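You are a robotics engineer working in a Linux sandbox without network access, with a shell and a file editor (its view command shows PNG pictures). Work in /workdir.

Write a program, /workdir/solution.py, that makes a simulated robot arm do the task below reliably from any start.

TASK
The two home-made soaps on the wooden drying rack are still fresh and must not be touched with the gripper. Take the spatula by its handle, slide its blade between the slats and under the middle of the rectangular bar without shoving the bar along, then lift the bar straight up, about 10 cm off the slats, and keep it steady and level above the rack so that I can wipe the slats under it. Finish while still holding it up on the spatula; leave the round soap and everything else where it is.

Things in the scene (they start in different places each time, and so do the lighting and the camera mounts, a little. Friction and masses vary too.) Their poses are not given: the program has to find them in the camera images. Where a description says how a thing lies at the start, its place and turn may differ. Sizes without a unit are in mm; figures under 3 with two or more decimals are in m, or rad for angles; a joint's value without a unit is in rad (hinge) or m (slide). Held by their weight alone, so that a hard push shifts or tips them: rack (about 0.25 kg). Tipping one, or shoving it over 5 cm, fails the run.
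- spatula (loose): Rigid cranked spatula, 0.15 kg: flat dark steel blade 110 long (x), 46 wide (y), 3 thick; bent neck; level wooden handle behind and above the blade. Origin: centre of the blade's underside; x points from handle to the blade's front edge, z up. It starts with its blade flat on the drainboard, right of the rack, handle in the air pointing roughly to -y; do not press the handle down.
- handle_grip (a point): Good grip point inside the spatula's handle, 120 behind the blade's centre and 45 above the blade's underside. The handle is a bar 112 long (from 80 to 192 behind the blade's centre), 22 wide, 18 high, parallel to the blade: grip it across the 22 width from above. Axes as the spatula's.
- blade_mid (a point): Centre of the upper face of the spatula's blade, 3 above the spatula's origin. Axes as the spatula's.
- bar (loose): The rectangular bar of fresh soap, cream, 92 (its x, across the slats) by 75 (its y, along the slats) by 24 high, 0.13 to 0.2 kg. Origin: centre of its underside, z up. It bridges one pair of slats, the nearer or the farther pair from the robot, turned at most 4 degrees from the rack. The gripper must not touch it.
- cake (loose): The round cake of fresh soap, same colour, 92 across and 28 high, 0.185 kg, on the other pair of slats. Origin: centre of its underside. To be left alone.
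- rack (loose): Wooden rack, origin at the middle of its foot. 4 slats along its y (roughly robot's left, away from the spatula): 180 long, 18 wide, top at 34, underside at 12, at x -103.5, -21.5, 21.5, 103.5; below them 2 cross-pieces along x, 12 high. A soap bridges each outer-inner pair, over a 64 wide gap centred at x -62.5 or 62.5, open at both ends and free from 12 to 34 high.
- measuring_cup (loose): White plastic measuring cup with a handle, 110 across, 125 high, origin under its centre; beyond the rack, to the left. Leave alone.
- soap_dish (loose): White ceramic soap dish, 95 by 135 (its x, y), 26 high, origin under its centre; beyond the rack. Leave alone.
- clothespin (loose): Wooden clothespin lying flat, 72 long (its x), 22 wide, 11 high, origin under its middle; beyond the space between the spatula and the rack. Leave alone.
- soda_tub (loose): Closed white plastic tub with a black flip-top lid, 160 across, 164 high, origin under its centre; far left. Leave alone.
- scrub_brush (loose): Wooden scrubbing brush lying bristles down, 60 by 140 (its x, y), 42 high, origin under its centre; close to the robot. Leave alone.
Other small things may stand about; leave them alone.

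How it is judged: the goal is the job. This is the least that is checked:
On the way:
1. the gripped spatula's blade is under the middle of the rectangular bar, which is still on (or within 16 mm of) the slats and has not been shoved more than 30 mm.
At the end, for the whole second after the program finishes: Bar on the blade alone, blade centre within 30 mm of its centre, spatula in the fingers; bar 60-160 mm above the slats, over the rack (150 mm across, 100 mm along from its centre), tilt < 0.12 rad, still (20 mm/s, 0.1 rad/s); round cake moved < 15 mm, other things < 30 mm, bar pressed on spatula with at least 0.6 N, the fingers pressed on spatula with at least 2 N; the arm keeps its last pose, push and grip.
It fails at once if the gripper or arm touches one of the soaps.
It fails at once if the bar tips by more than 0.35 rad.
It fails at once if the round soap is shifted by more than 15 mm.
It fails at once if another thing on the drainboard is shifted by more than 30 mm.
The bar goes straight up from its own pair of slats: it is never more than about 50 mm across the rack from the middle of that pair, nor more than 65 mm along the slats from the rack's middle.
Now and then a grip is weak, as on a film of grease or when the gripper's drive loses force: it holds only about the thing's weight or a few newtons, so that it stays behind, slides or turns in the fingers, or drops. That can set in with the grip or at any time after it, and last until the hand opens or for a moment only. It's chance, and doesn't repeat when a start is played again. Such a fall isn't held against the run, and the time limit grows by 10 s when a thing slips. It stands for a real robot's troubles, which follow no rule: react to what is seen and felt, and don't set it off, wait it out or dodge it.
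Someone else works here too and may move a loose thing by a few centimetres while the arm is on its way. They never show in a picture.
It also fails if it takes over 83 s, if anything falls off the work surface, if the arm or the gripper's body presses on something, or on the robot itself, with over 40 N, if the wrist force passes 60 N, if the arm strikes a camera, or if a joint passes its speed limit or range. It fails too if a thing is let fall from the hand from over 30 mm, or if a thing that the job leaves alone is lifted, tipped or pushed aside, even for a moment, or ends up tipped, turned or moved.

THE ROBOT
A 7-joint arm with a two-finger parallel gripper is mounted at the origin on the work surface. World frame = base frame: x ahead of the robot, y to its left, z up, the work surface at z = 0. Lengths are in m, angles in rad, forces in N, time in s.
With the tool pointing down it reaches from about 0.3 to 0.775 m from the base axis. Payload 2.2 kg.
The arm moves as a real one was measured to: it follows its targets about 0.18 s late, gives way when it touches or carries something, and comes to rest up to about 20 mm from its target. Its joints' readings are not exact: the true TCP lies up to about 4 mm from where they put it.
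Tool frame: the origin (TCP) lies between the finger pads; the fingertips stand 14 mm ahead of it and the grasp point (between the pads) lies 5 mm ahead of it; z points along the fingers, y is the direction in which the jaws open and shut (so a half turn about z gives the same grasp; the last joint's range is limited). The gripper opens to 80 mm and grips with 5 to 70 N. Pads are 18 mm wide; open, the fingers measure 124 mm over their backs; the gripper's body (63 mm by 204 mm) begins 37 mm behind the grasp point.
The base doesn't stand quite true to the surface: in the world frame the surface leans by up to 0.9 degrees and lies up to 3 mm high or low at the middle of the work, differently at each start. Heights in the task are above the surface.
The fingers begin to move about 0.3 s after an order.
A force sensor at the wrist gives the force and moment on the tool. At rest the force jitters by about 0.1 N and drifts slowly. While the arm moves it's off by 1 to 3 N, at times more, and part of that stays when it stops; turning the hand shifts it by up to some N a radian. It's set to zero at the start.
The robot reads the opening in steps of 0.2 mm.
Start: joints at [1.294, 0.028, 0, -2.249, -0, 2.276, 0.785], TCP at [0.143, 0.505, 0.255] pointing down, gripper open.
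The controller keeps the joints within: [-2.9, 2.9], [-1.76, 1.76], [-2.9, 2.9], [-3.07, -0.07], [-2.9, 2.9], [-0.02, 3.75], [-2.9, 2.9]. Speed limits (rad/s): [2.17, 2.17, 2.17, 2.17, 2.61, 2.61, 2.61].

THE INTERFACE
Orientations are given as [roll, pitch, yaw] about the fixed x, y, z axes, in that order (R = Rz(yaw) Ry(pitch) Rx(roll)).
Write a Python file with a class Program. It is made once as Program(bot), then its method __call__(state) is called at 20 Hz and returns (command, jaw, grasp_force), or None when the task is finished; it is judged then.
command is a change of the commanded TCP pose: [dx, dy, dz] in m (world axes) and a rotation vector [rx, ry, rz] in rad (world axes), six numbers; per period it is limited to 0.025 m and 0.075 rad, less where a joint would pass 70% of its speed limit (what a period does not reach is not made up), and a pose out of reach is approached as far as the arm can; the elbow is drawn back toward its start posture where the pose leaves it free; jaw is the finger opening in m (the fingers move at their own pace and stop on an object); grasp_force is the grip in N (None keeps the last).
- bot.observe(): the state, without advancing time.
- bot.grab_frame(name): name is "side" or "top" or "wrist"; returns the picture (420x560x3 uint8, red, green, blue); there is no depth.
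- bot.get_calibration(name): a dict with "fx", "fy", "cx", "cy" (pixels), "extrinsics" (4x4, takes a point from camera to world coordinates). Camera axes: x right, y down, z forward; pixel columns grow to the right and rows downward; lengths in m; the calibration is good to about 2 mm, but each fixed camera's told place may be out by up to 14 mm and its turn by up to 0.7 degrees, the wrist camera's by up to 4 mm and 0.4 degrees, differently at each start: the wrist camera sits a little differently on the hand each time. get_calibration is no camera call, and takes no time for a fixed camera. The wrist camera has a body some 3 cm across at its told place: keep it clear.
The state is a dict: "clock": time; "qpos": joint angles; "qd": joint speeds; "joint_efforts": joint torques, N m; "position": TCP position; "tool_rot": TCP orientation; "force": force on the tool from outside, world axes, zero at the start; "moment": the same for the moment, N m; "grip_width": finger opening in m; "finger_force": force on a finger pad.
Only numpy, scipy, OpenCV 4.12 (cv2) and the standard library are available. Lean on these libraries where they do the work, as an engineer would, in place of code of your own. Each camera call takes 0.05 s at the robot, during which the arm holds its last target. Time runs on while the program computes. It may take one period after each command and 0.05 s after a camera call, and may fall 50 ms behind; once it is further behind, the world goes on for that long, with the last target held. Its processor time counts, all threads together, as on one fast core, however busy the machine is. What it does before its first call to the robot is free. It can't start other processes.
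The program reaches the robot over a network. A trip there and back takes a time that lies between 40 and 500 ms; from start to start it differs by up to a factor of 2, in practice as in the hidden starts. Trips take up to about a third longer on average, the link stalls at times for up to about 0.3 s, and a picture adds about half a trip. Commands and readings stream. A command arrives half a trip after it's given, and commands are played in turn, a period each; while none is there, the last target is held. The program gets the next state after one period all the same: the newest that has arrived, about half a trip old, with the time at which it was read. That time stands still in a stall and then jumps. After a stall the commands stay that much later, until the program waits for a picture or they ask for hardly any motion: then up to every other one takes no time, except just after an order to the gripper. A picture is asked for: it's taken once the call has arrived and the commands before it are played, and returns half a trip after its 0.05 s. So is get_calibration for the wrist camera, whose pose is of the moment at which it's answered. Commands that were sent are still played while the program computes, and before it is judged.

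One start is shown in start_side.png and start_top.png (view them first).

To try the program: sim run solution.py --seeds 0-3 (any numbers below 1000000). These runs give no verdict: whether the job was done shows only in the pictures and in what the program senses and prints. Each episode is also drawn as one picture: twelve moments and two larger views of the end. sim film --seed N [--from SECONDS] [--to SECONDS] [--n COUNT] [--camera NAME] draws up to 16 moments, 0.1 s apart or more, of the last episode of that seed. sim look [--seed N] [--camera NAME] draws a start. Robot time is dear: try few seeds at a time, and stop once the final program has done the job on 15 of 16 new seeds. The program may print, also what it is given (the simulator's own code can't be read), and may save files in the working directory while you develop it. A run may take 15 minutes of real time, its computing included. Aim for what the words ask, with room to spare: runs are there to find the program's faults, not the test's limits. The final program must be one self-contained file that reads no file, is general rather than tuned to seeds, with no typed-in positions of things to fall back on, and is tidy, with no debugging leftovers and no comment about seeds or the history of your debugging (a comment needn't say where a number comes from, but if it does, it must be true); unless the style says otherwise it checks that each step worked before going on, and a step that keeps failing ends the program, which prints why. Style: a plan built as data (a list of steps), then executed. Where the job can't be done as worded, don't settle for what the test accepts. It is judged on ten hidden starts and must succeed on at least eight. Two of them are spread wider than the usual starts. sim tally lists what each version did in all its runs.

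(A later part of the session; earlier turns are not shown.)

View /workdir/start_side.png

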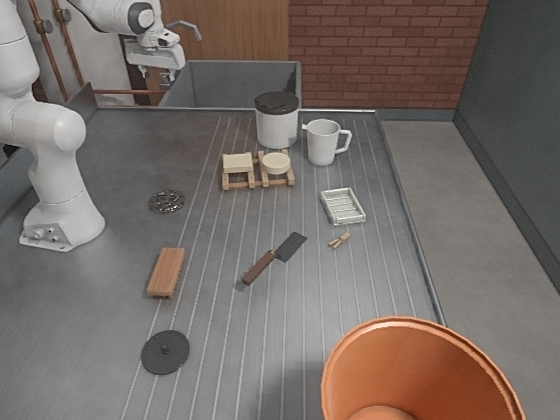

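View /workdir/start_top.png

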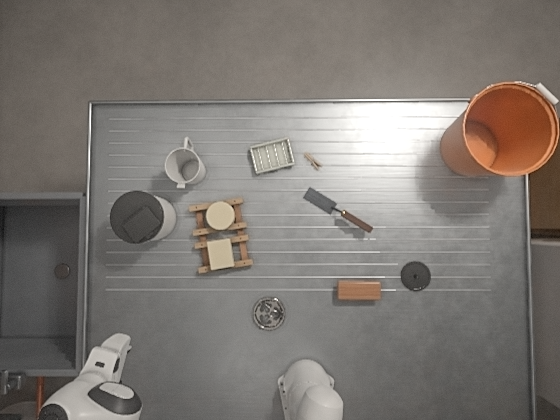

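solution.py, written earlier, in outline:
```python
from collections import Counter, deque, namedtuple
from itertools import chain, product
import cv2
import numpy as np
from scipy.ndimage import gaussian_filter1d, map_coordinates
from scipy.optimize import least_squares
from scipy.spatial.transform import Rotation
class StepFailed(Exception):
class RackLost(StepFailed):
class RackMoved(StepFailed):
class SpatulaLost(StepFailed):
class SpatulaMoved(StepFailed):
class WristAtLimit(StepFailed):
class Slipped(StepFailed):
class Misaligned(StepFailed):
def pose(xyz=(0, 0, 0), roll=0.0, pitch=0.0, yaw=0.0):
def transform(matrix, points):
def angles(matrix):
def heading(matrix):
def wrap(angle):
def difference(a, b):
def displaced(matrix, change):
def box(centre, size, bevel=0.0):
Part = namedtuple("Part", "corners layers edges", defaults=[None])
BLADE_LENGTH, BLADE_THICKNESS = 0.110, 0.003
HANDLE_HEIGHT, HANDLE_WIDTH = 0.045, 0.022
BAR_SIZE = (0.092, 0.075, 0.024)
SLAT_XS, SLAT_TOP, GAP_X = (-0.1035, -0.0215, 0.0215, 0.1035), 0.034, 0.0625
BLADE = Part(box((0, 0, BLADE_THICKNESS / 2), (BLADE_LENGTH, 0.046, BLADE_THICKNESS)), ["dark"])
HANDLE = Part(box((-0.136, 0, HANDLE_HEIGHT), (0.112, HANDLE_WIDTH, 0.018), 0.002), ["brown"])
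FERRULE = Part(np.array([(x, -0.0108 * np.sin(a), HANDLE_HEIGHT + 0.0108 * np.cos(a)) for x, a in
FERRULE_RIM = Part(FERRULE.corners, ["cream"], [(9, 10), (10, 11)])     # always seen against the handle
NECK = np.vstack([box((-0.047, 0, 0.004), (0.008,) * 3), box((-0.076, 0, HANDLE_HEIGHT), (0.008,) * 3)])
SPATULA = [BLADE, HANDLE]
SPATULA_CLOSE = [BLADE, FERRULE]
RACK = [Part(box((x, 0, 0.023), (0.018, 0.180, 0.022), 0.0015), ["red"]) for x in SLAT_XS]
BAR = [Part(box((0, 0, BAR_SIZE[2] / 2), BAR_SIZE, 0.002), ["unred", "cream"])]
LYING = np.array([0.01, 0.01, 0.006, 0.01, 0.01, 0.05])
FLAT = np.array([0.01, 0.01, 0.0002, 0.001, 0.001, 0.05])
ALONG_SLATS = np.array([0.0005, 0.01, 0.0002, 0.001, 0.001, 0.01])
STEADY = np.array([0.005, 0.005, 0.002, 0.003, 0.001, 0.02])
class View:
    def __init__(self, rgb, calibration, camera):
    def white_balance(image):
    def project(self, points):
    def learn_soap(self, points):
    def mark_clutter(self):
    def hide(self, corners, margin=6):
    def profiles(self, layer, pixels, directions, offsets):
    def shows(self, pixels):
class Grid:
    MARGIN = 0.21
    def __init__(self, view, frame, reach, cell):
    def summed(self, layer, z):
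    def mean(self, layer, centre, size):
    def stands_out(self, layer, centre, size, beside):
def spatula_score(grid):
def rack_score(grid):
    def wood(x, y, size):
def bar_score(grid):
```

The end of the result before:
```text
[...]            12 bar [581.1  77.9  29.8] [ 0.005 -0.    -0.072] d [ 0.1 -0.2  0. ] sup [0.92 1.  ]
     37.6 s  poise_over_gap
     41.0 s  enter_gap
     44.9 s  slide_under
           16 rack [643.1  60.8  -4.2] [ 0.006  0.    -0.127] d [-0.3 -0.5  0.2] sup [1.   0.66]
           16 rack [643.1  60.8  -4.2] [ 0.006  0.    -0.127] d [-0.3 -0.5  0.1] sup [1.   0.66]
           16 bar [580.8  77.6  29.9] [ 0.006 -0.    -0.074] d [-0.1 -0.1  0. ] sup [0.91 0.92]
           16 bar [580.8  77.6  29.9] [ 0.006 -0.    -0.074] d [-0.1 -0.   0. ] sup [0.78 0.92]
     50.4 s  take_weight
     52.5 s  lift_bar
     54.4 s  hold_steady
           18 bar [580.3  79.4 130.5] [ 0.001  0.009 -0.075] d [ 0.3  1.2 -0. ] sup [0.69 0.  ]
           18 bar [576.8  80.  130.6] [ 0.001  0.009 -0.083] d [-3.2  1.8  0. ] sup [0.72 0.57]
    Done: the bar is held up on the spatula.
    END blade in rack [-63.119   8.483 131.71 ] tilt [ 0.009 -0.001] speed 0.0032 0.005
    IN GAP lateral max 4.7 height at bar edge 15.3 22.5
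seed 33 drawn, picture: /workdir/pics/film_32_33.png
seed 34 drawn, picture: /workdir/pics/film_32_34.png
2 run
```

```bash
cd /workdir && cat > dev/brief.sh <<'E'
#!/bin/bash
sim run solution.py --seeds $1 > dev/final_$1.log 2>&1
grep -E "^seed|peaks|failed|Done|Giving|Error|Traceback" dev/final_$1.log | sed 's/(forces smoothed[^)]*)//'
E
chmod +x dev/brief.sh; md5sum solution.py; dev/brief.sh 104-107
```

```text
552db05bee74b7ac30ec9b1f4b28564b  solution.py
seed 104: ran (39.04 s, 0.88 s of it while the program computed)
  peaks : {'wrist_N': 3.63, 'joint_speed': 0.37}
    Done: the bar is held up on the spatula.
seed 105: ran (41.99 s, 1.59 s of it while the program computed)
  peaks : {'wrist_N': 3.14, 'joint_speed': 0.43}; upsets: ['spatula was moved 29 mm at 9.4 s']
     11.9 s  reach_handle failed: the spatula is not where it was
    Done: the bar is held up on the spatula.
seed 106: ran (37.61 s, 1.61 s of it while the program computed)
  peaks : {'wrist_N': 3.47, 'joint_speed': 0.39}
    Done: the bar is held up on the spatula.
seed 107: ran (38.71 s, 0.97 s of it while the program computed)
  peaks : {'wrist_N': 3.19, 'joint_speed': 0.39}
    Done: the bar is held up on the spatula.
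seed 104 drawn, picture: /workdir/pics/film_36_104.png
seed 105 drawn, picture: /workdir/pics/film_36_105.png
seed 106 drawn, picture: /workdir/pics/film_36_106.png
seed 107 drawn, picture: /workdir/pics/film_36_107.png
```

```bash
cd /workdir && cat > dev/ends.py <<'E'
import sys,glob,os,cv2,numpy as np
rows=[]
for s in sys.argv[1:]:
    im=cv2.imread(max(glob.glob(f'pics/film_*_{s}.png'),key=os.path.getmtime))
    z=lambda a:cv2.resize(a[15:205,40:260],(405,350),interpolation=cv2.INTER_CUBIC)
    r=np.hstack([z(im[:225,:300]),z(im[450:675,900:]),cv2.resize(im[675:],(933,350),interpolation=cv2.INTER_AREA)])
    cv2.putText(r,s,(5,340),0,1,(0,255,255),2); rows.append(r)
cv2.imwrite('m.png',np.vstack(rows))
E
python3 dev/ends.py 104 105 106 107
```

View /workdir/m.png

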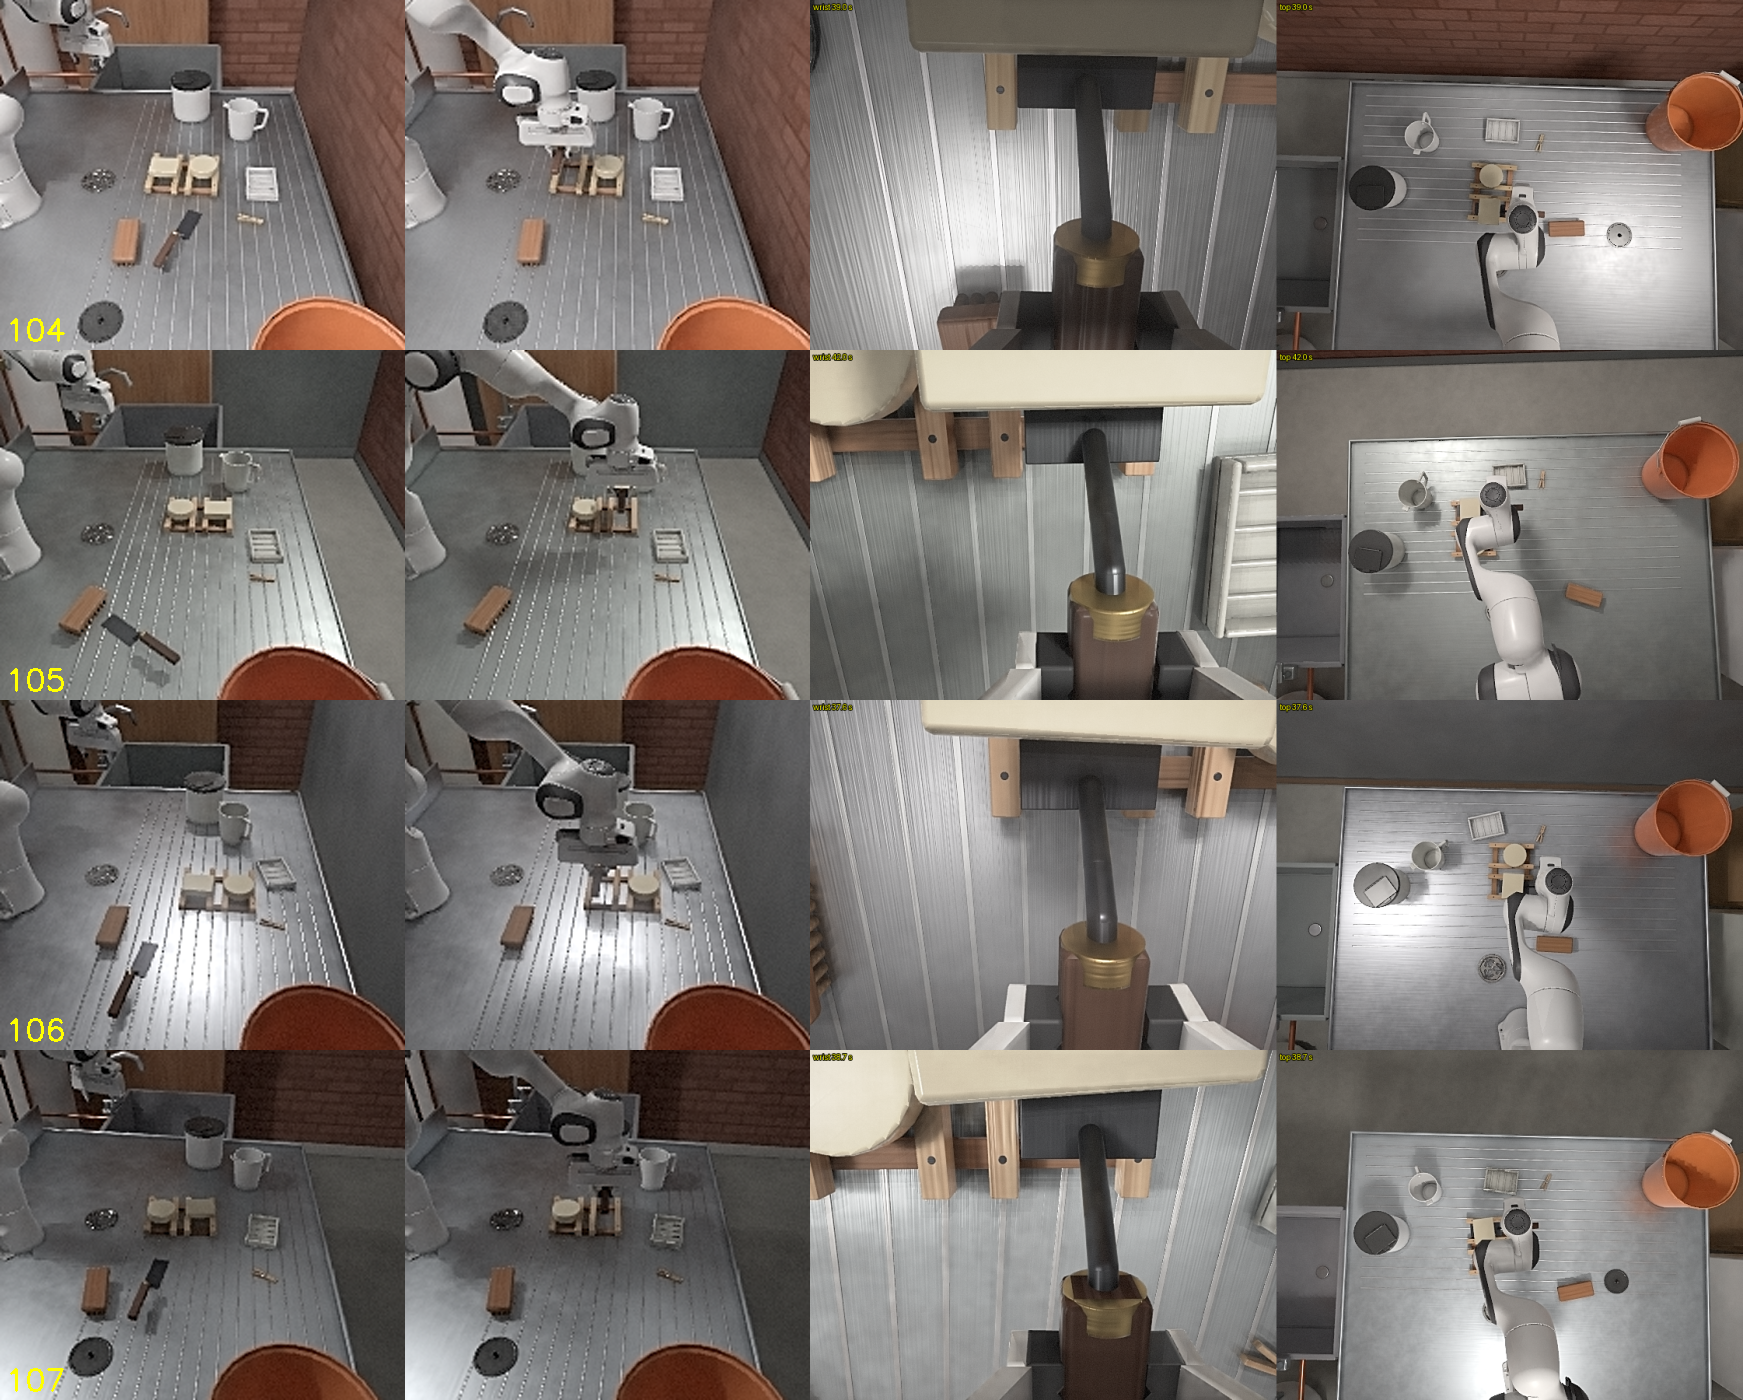

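```bash
cd /workdir && dev/brief.sh 108-111 && python3 dev/ends.py 108 109 110 111
```

View /workdir/m.png

```text
seed 108: ran (40.0 s, 0.98 s of it while the program computed)
  peaks : {'wrist_N': 3.47, 'joint_speed': 0.44}; upsets: ['spatula was moved 27 mm at 7.4 s']
    Done: the bar is held up on the spatula.
seed 109: ran (56.98 s, 1.14 s of it while the program computed)
  peaks : {'wrist_N': 3.72, 'joint_speed': 0.46}
     15.3 s  reach_handle failed: the spatula must be turned before the wrist can line up with it
    Done: the bar is held up on the spatula.
seed 110: ran (43.98 s, 1.03 s of it while the program computed)
  peaks : {'wrist_N': 3.64, 'joint_speed': 0.44}
    Done: the bar is held up on the spatula.
seed 111: ran (42.36 s, 1.02 s of it while the program computed)
  peaks : {'wrist_N': 3.53, 'joint_speed': 0.4}
    Done: the bar is held up on the spatula.
seed 108 drawn, picture: /workdir/pics/film_40_108.png
seed 109 drawn, picture: /workdir/pics/film_40_109.png
seed 110 drawn, picture: /workdir/pics/film_40_110.png
seed 111 drawn, picture: /workdir/pics/film_40_111.png
```

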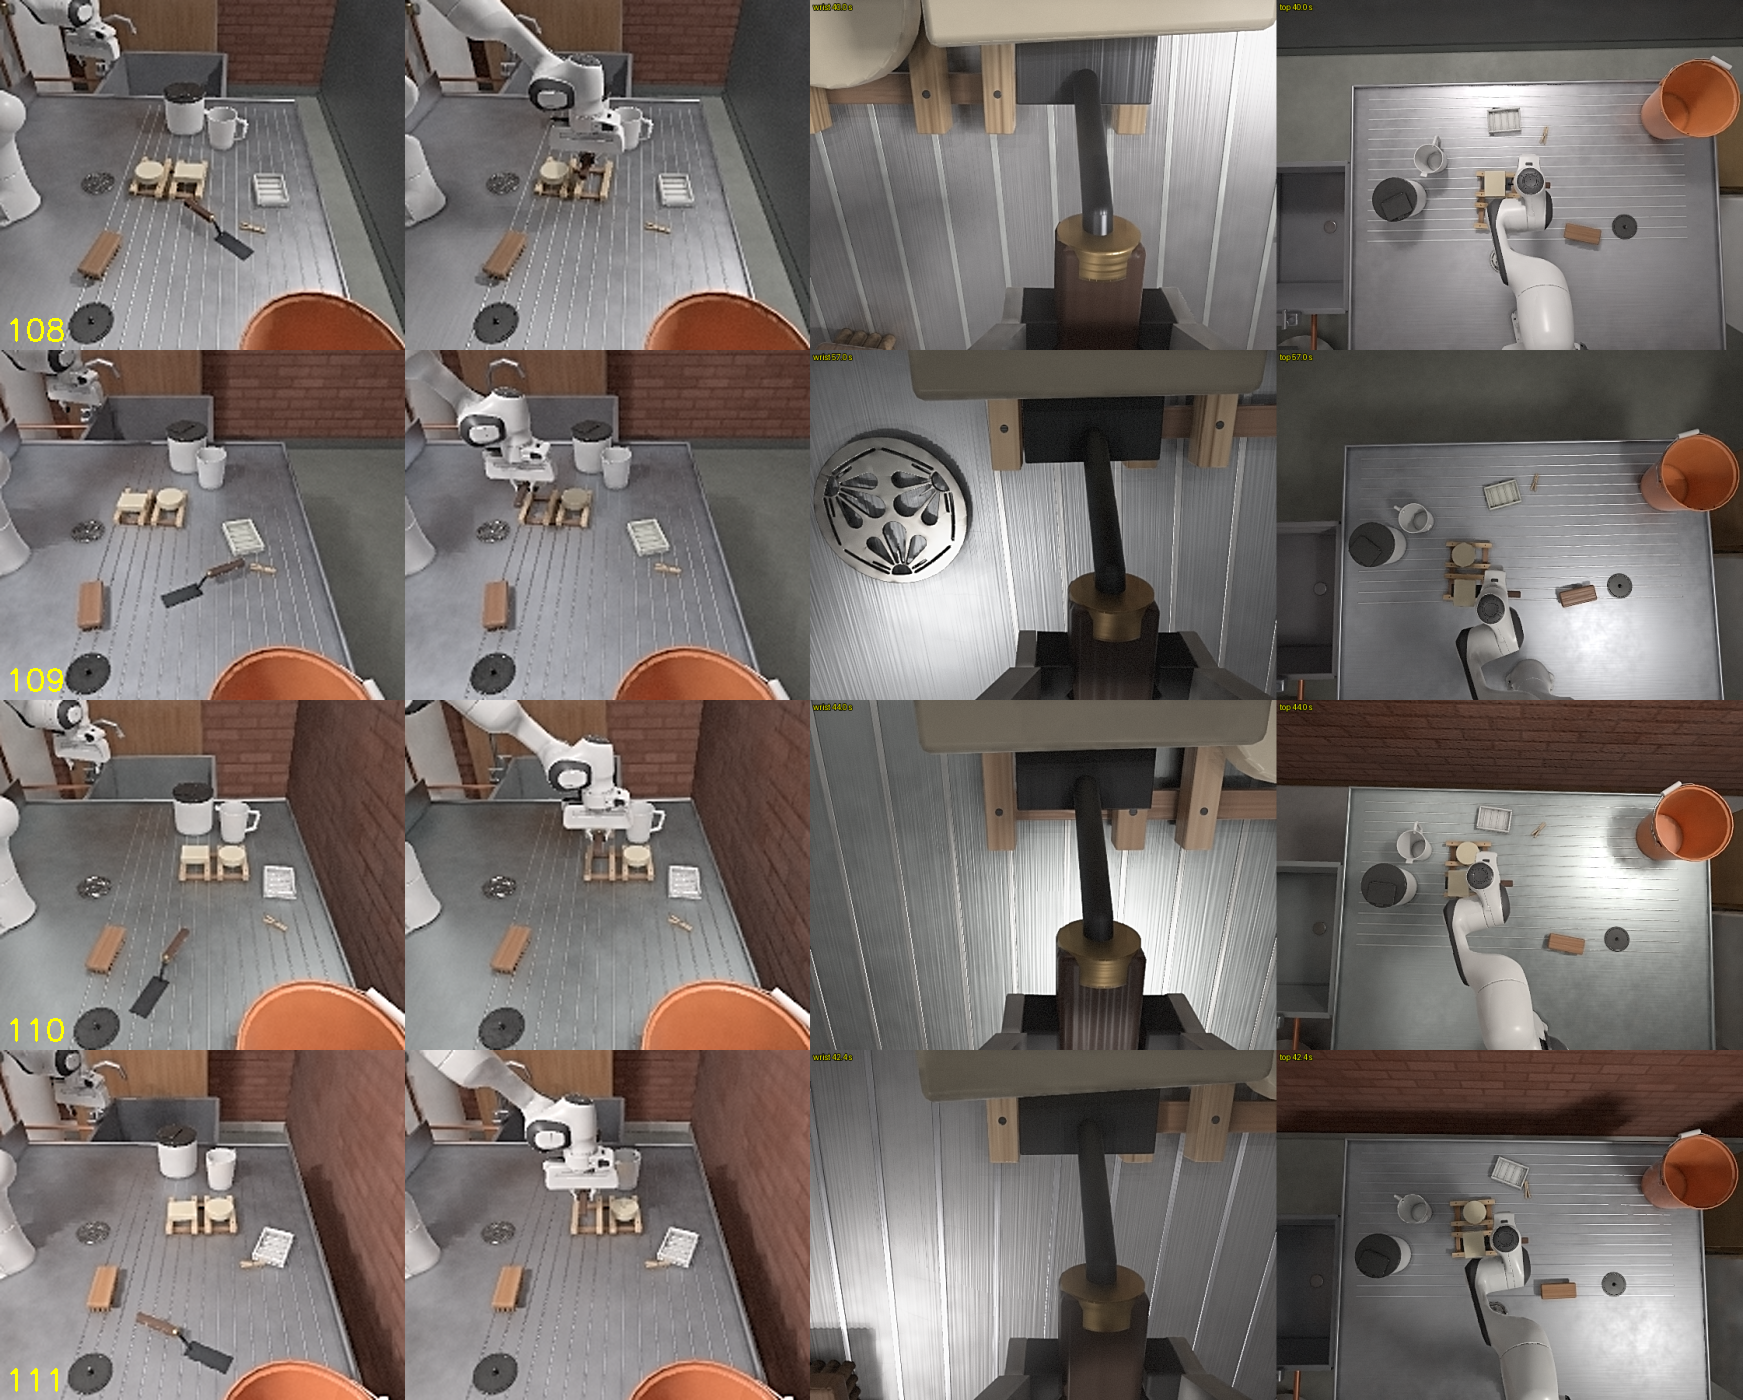

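```bash
cd /workdir && dev/brief.sh 112-115 && python3 dev/ends.py 112 113 114 115
```

View /workdir/m.png

```text
seed 112: ran (35.28 s, 1.22 s of it while the program computed)
  peaks : {'wrist_N': 3.68, 'joint_speed': 0.34}
    Done: the bar is held up on the spatula.
seed 113: ran (39.14 s, 1.42 s of it while the program computed)
  peaks : {'wrist_N': 3.23, 'joint_speed': 0.37}
    Done: the bar is held up on the spatula.
seed 114: ran (39.46 s, 1.14 s of it while the program computed)
  peaks : {'wrist_N': 3.59, 'joint_speed': 0.44}
    Done: the bar is held up on the spatula.
seed 115: ran (53.76 s, 1.32 s of it while the program computed)
  peaks : {'wrist_N': 5.19, 'joint_speed': 0.44}
     12.4 s  reach_handle failed: the spatula must be turned before the wrist can line up with it
    Done: the bar is held up on the spatula.
seed 112 drawn, picture: /workdir/pics/film_44_112.png
seed 113 drawn, picture: /workdir/pics/film_44_113.png
seed 114 drawn, picture: /workdir/pics/film_44_114.png
seed 115 drawn, picture: /workdir/pics/film_44_115.png
```

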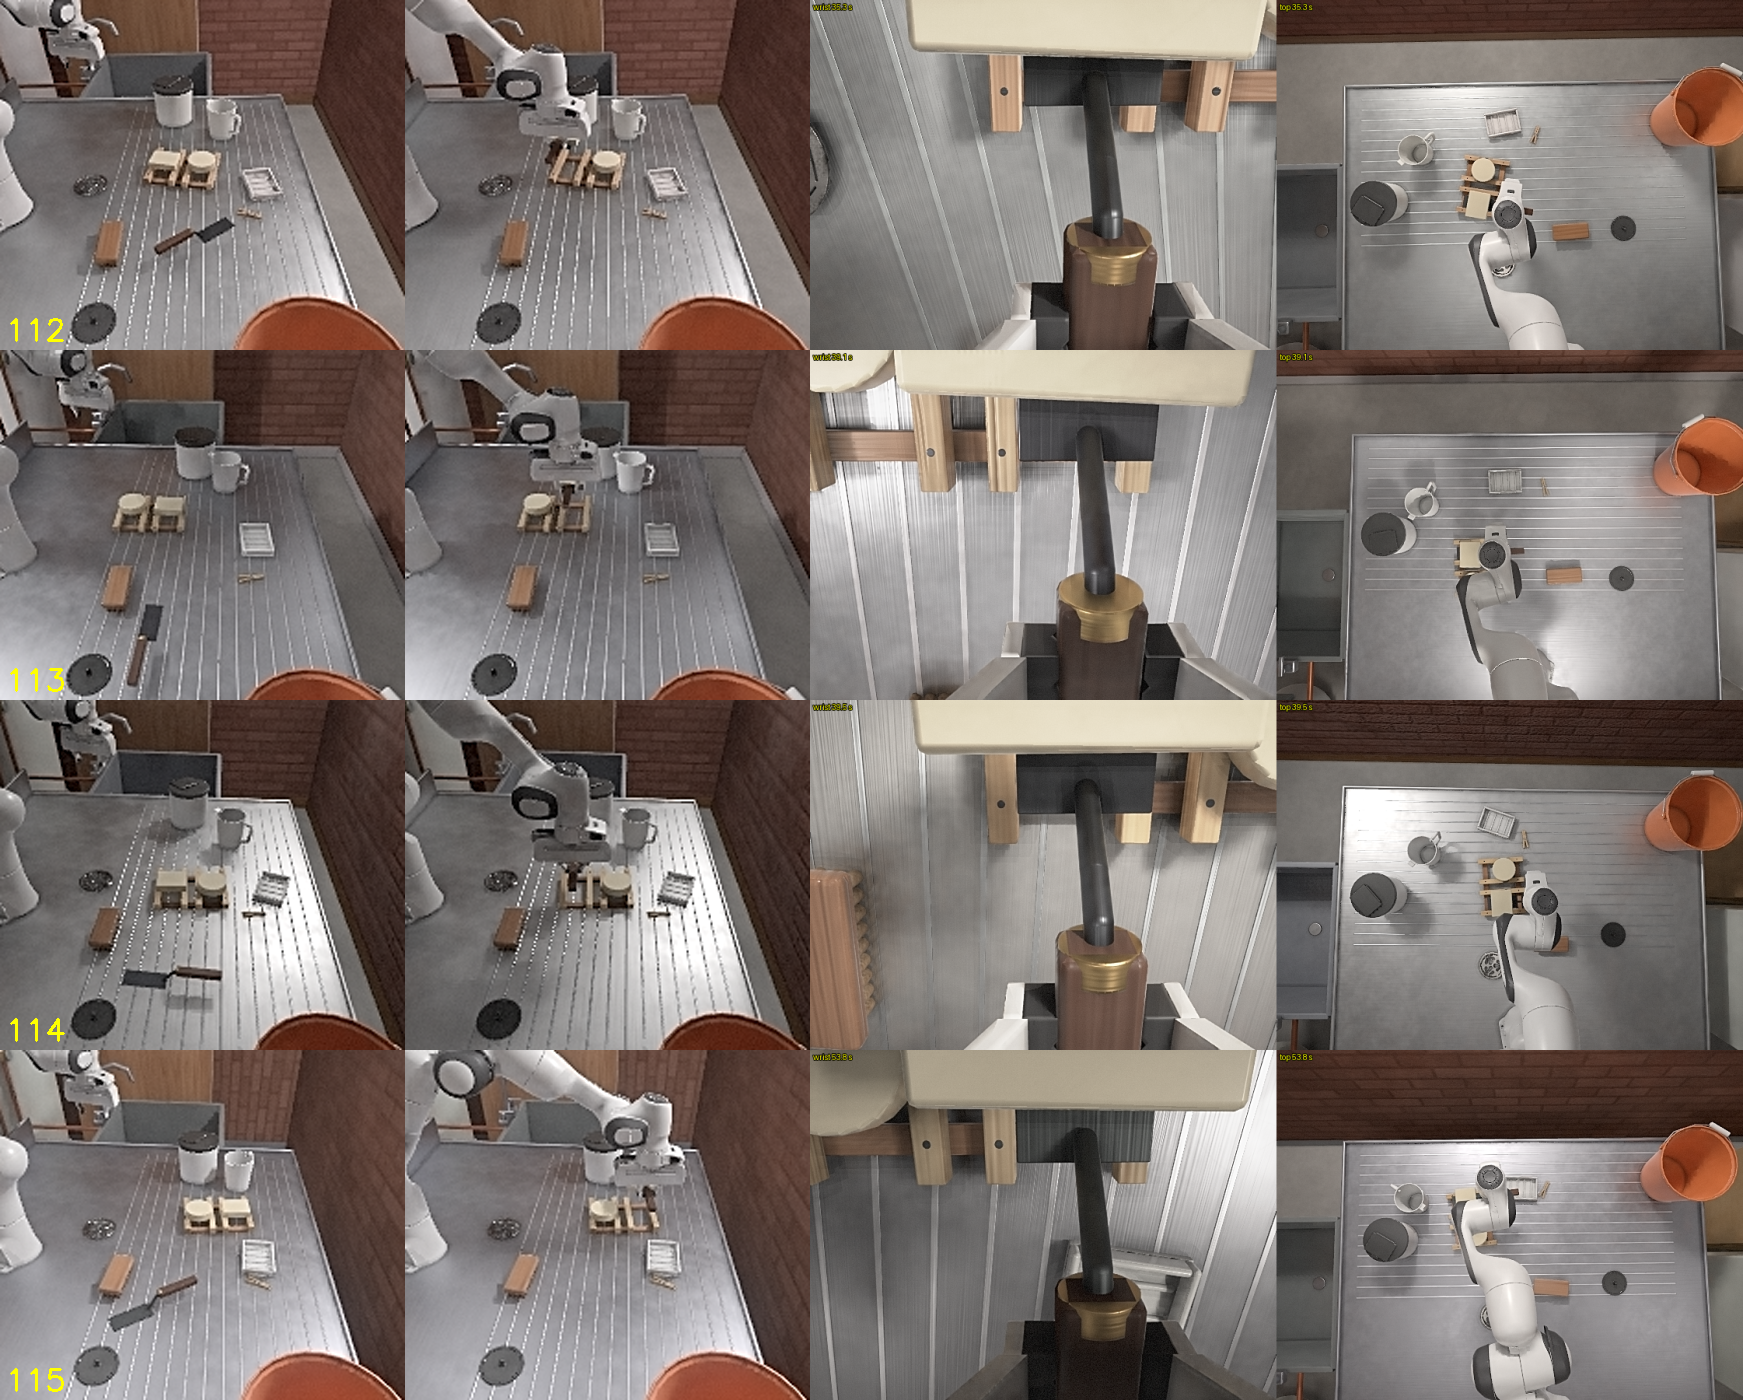

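```bash
cd /workdir && dev/brief.sh 116-119 && python3 dev/ends.py 116 117 118 119; md5sum solution.py; sim tally | tail -14
```

View /workdir/m.png

```text
seed 116: ran (40.46 s, 1.34 s of it while the program computed)
  peaks : {'wrist_N': 3.48, 'joint_speed': 0.4}
    Done: the bar is held up on the spatula.
seed 117: ran (43.09 s, 1.25 s of it while the program computed)
  peaks : {'wrist_N': 3.64, 'joint_speed': 0.38}; upsets: ['spatula was moved 29 mm at 5.5 s']
     20.5 s  confirm_rack failed: the rack or the bar has been moved
    Done: the bar is held up on the spatula.
seed 118: ran (36.78 s, 1.17 s of it while the program computed)
  peaks : {'wrist_N': 3.19, 'joint_speed': 0.37}; upsets: ['spatula was moved 15 mm at 6.5 s']
    Done: the bar is held up on the spatula.
seed 119: ran (59.96 s, 2.99 s of it while the program computed)
  peaks : {'wrist_N': 2.96, 'joint_speed': 0.45}; upsets: ['spatula was moved 27 mm at 10.5 s']
     12.9 s  reach_handle failed: the spatula is not where it was
     15.2 s  inspect_spatula failed: the spatula is not lying flat where it was expected
     29.8 s  inspect_spatula failed: the spatula is not lying flat where it was expected
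     44.4 s  inspect_spatula failed: the spatula is not lying flat where it was expected
     58.5 s  inspect_spatula failed: the spatula is not lying flat where it was expected
    Giving up after 4 tries at inspect_spatula: the spatula is not lying flat where it was expected
seed 116 drawn, picture: /workdir/pics/film_48_116.png
seed 117 drawn, picture: /workdir/pics/film_48_117.png
seed 118 drawn, picture: /workdir/pics/film_48_118.png
seed 119 drawn, picture: /workdir/pics/film_48_119.png
552db05bee74b7ac30ec9b1f4b28564b  solution.py
versions 1-10: 17 runs
version 11, dev/w_8.py: 1 runs, on seeds 8; peak wrist force 4 N, highest fall 5 mm, largest shift of a thing to be left alone 0 mm
version 12, dev/w_19.py: 1 runs, on seeds 19; peak wrist force 4 N, highest fall 0 mm, largest shift of a thing to be left alone 0 mm
version 13, dev/w_21.py: 1 runs, on seeds 21; peak wrist force 3 N, highest fall 0 mm, largest shift of a thing to be left alone 0 mm
version 14, dev/w_9.py: 1 runs, on seeds 9; peak wrist force 3 N, highest fall 28 mm, largest shift of a thing to be left alone 1 mm
version 15, solution.py: 4 runs, on seeds 100-103; peak wrist force 8 N, highest fall 4 mm, largest shift of a thing to be left alone 0 mm
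version 16, dev/devrun.py: 1 runs, on seeds 102; peak wrist force 3 N, highest fall 0 mm, largest shift of a thing to be left alone 0 mm
version 17, dev/w_102.py: 1 runs, on seeds 102; peak wrist force 10 N, highest fall 0 mm, largest shift of a thing to be left alone 0 mm
version 18, dev/w_32.py: 1 runs, on seeds 32; peak wrist force 4 N, highest fall 0 mm, largest shift of a thing to be left alone 0 mm
version 19, dev/w_31.py: 1 runs, on seeds 31; peak wrist force 3 N, highest fall 0 mm, largest shift of a thing to be left alone 0 mm
version 20, dev/w_30.py: 1 runs, on seeds 30; peak wrist force 15 N, highest fall 0 mm, largest shift of a thing to be left alone 0 mm
version 21, dev/devrun.py: 2 runs, on seeds 33-34; peak wrist force 3 N, highest fall 0 mm, largest shift of a thing to be left alone 0 mm
version 22, solution.py as it stands: 16 runs, on seeds 104-119; peak wrist force 5 N, highest fall 0 mm, largest shift of a thing to be left alone 0 mm
```

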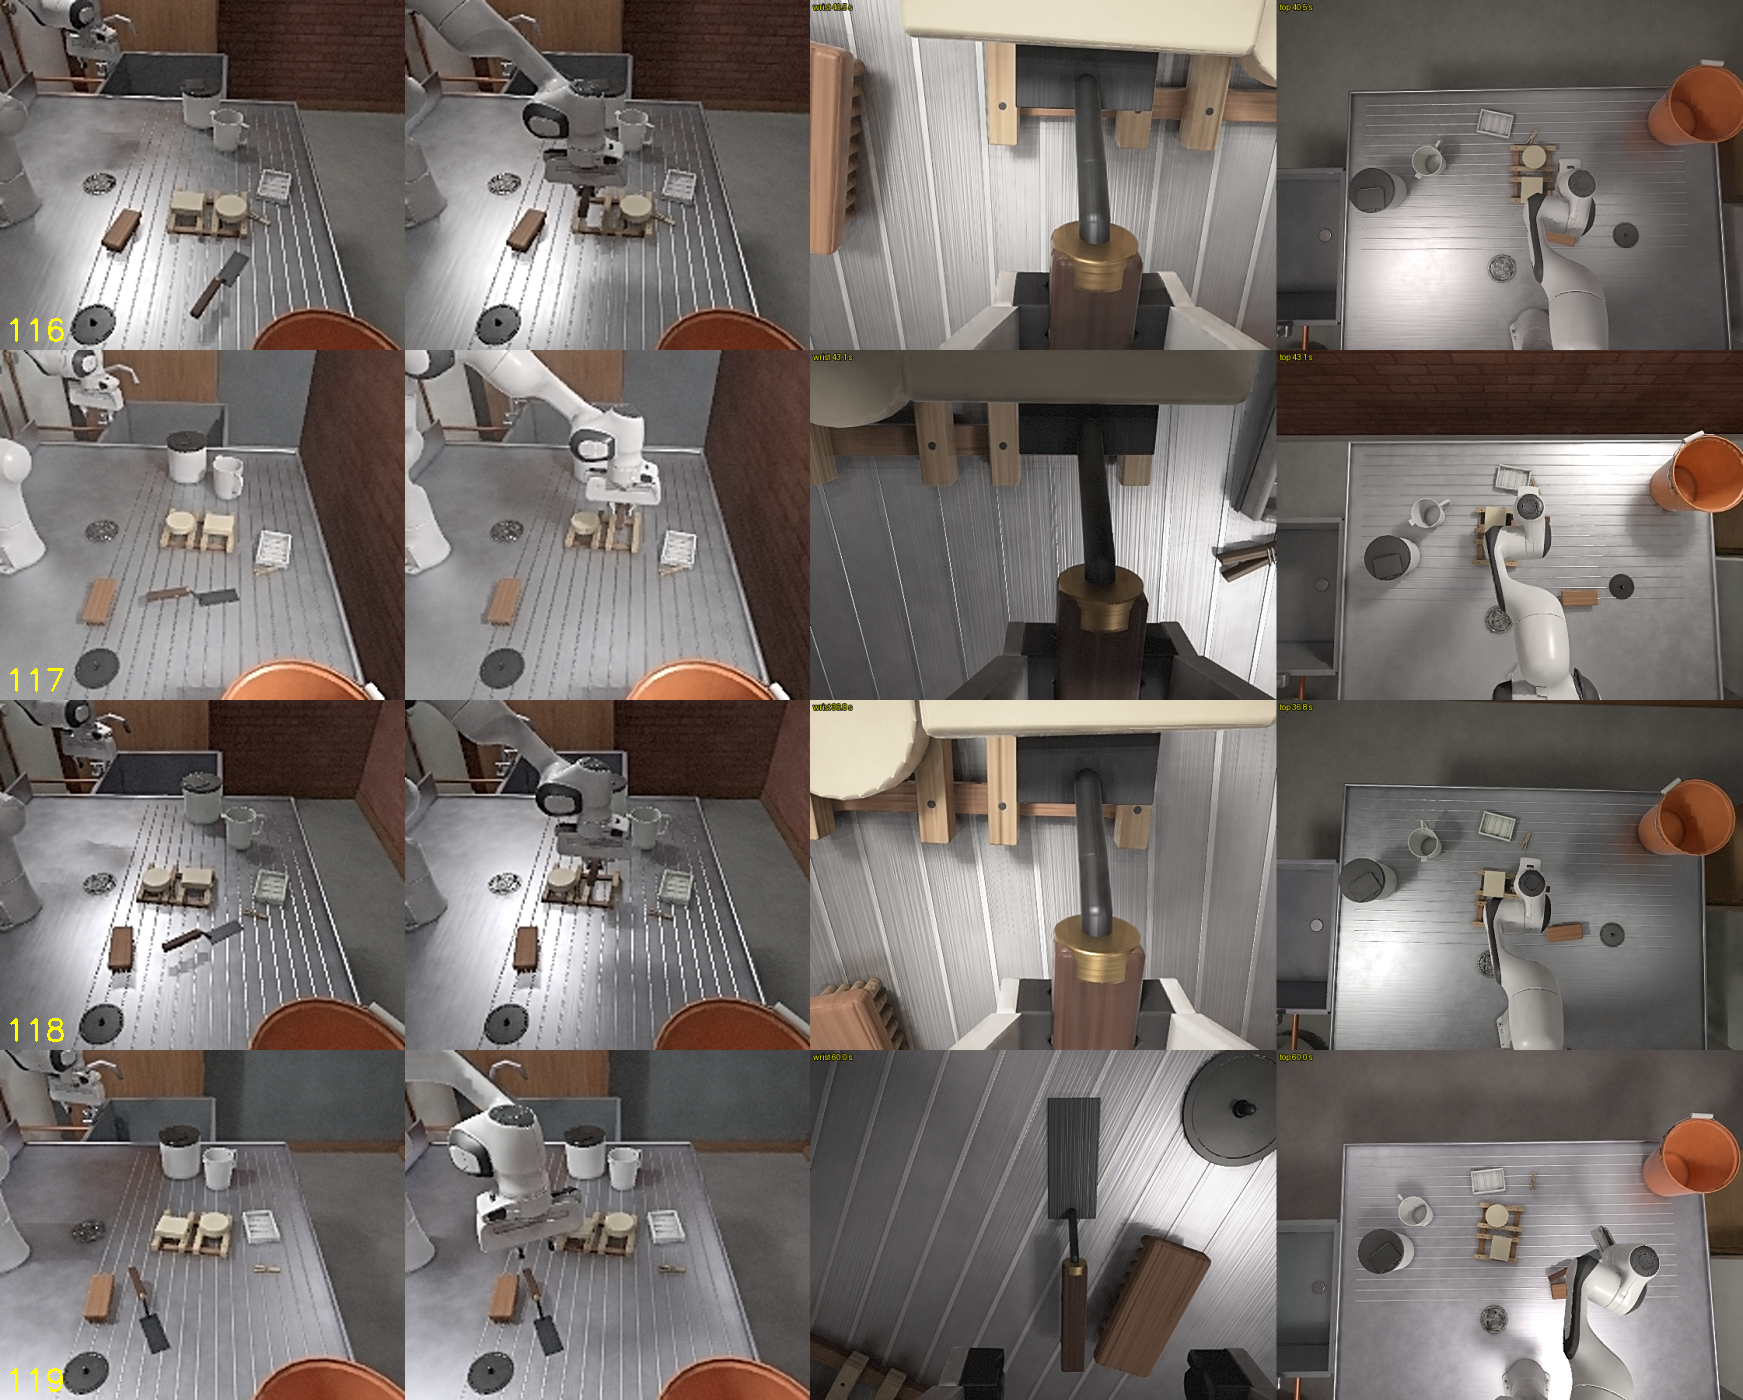

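```bash
cd /workdir && python3 - <<'E'
import sys,pickle; sys.path.insert(0,'.')
from solution import *
R=pickle.load(open('keep/e102.pkl','rb'))
n,_,c,cam,st=R['frames'][2]; g=[f for f in R['fits'] if f[0]==2][0][3]
im=cv2.resize(cv2.imread('pics/film_48_119.png')[675:,:600],(560,420),interpolation=cv2.INTER_AREA)[...,::-1].copy()
v=View(im,c,cam)
rough,score=search(v,spatula_score,g,0.08,np.radians(range(-40,41,4)),0.002)
T,sup=fit(v,SPATULA,rough,LYING); print('score',score,'support',sup,'rough-guess mm',(difference(rough,g)*1e3).round(0))
T2,sup2=fit(v,SPATULA,g,LYING); print('fit from guess',sup2)
G=Grid(v,T2,0.002,0.002); h=((-0.138,0,0.05),(0.1,0.014),0.028)
print('score at true',spatula_score(G)[1,1],'wood on handle',G.mean('wood',*h[:2])[1,1],'sides',[G.mean('wood',(-.138,y,.05),(.1,.008))[1,1] for y in(-.028,.028)],'shade',G.stands_out('shade',*h)[1,1])
print('px',v.project(transform(T,[(0,0,0),(-.136,0,.05)])).round(),v.project(transform(T2,[(0,0,0),(-.136,0,.05)])).round())
E
python3 -m pyflakes solution.py; grep -n -i -E "seed|debug|open\(|import " solution.py; md5sum solution.py
```

```text
score 0.35312867164611816 support [np.float64(0.8918918918918919), np.float64(1.0)] rough-guess mm [ 48.  18.   0.   0.   1. -70.]
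fit from guess [np.float64(0.08333333333333333), np.float64(0.08695652173913043)]
score at true -0.0 wood on handle 0.0 sides [np.float32(0.06365921), np.float32(0.0042949677)] shade -0.27260447
px [[315. 133.]
 [316. 324.]] [[244. 122.]
 [256. 319.]]
6:from collections import Counter, deque, namedtuple
7:from itertools import chain, product
9:import cv2
10:import numpy as np
11:from scipy.ndimage import gaussian_filter1d, map_coordinates
12:from scipy.optimize import least_squares
13:from scipy.spatial.transform import Rotation
552db05bee74b7ac30ec9b1f4b28564b  solution.py
```

```bash
cd /workdir && python3 - <<'E'
import sys,pickle,glob; sys.path.insert(0,'.')
from solution import *
h=((-0.138,0,0.05),(0.1,0.014),0.028); b=((0,0,.002),(.104,.036),.032)
def parts(v,T):
    G=Grid(v,T,0.002,0.002)
    return np.round([spatula_score(G)[1,1],G.mean('wood',*h[:2])[1,1],*[G.mean('wood',(-.138,y,.05),(.1,.008))[1,1] for y in(-.028,.028)],G.stands_out('shade',*h)[1,1],G.stands_out('shade',*b)[1,1]],2)
print('score wood side side darkhandle darkblade')
for fn in sorted(glob.glob('keep/[b-e]*.pkl')):
    R=pickle.load(open(fn,'rb')); f=[f for f in R['fits'] if f[1]=='spat'][0]; n,im,c,cam,st=R['frames'][f[0]]
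    print(fn,parts(View(im,c,cam),f[2]))
im=cv2.resize(cv2.imread('pics/film_48_119.png')[675:,:600],(560,420),interpolation=cv2.INTER_AREA)[...,::-1].copy()
v=View(im,c,cam); rough,s=search(v,spatula_score,f[3],0.08,np.radians(range(-40,41,4)),0.002); print('119',parts(v,rough))
rng=np.random.default_rng(0)
for i in range(10):
    g=rough@pose((*rng.normal(0,.004,2),0),yaw=rng.normal(0,.04)); r,s=search(v,spatula_score,g,0.08,np.radians(range(-40,41,4)),0.002)
    print(round(s,2),(difference(r,rough)[[0,1,5]]*1e3).round(),np.round(fit(v,SPATULA,r,LYING)[1],2))
E
```

```text
score wood side side darkhandle darkblade
keep/b4.pkl [0.83 0.99 0.   0.   0.39 0.64]
keep/b5.pkl [0.88 0.97 0.   0.   0.76 0.66]
keep/b6.pkl [0.8  0.93 0.   0.   0.42 0.7 ]
keep/b7.pkl [0.85 1.   0.   0.   0.43 0.65]
keep/c11.pkl [0.8  1.   0.   0.   0.29 0.62]
keep/c19.pkl [0.78 1.   0.   0.   0.42 0.46]
keep/c20.pkl [0.56 0.66 0.   0.   0.71 0.48]
keep/c21.pkl [0.6  1.   0.14 0.17 0.2  0.49]
keep/d21.pkl [0.6  1.   0.15 0.17 0.19 0.49]
keep/d8.pkl [0.96 1.   0.   0.   1.08 0.84]
keep/e102.pkl [0.78 0.94 0.   0.   0.42 0.55]
119 [0.35 0.73 0.18 0.   0.01 0.49]
0.36 [-5. 18. 26.] [0.11 0.87]
0.35 [-3. 18. 14.] [0.14 0.83]
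0.35 [-7. 16. 42.] [0.14 0.83]
0.35 [-2. 17.  2.] [0.14 0.85]
0.35 [-4. 16. 20.] [0.08 0.87]
0.36 [  0.  -1. -13.] [0.89 1.  ]
0.35 [-0. -0. -5.] [0.89 1.  ]
0.35 [-4. 15. 14.] [0.14 0.84]
0.35 [-6. 17. 40.] [0.14 0.85]
0.35 [-3. 14.  9.] [0.11 0.88]
```

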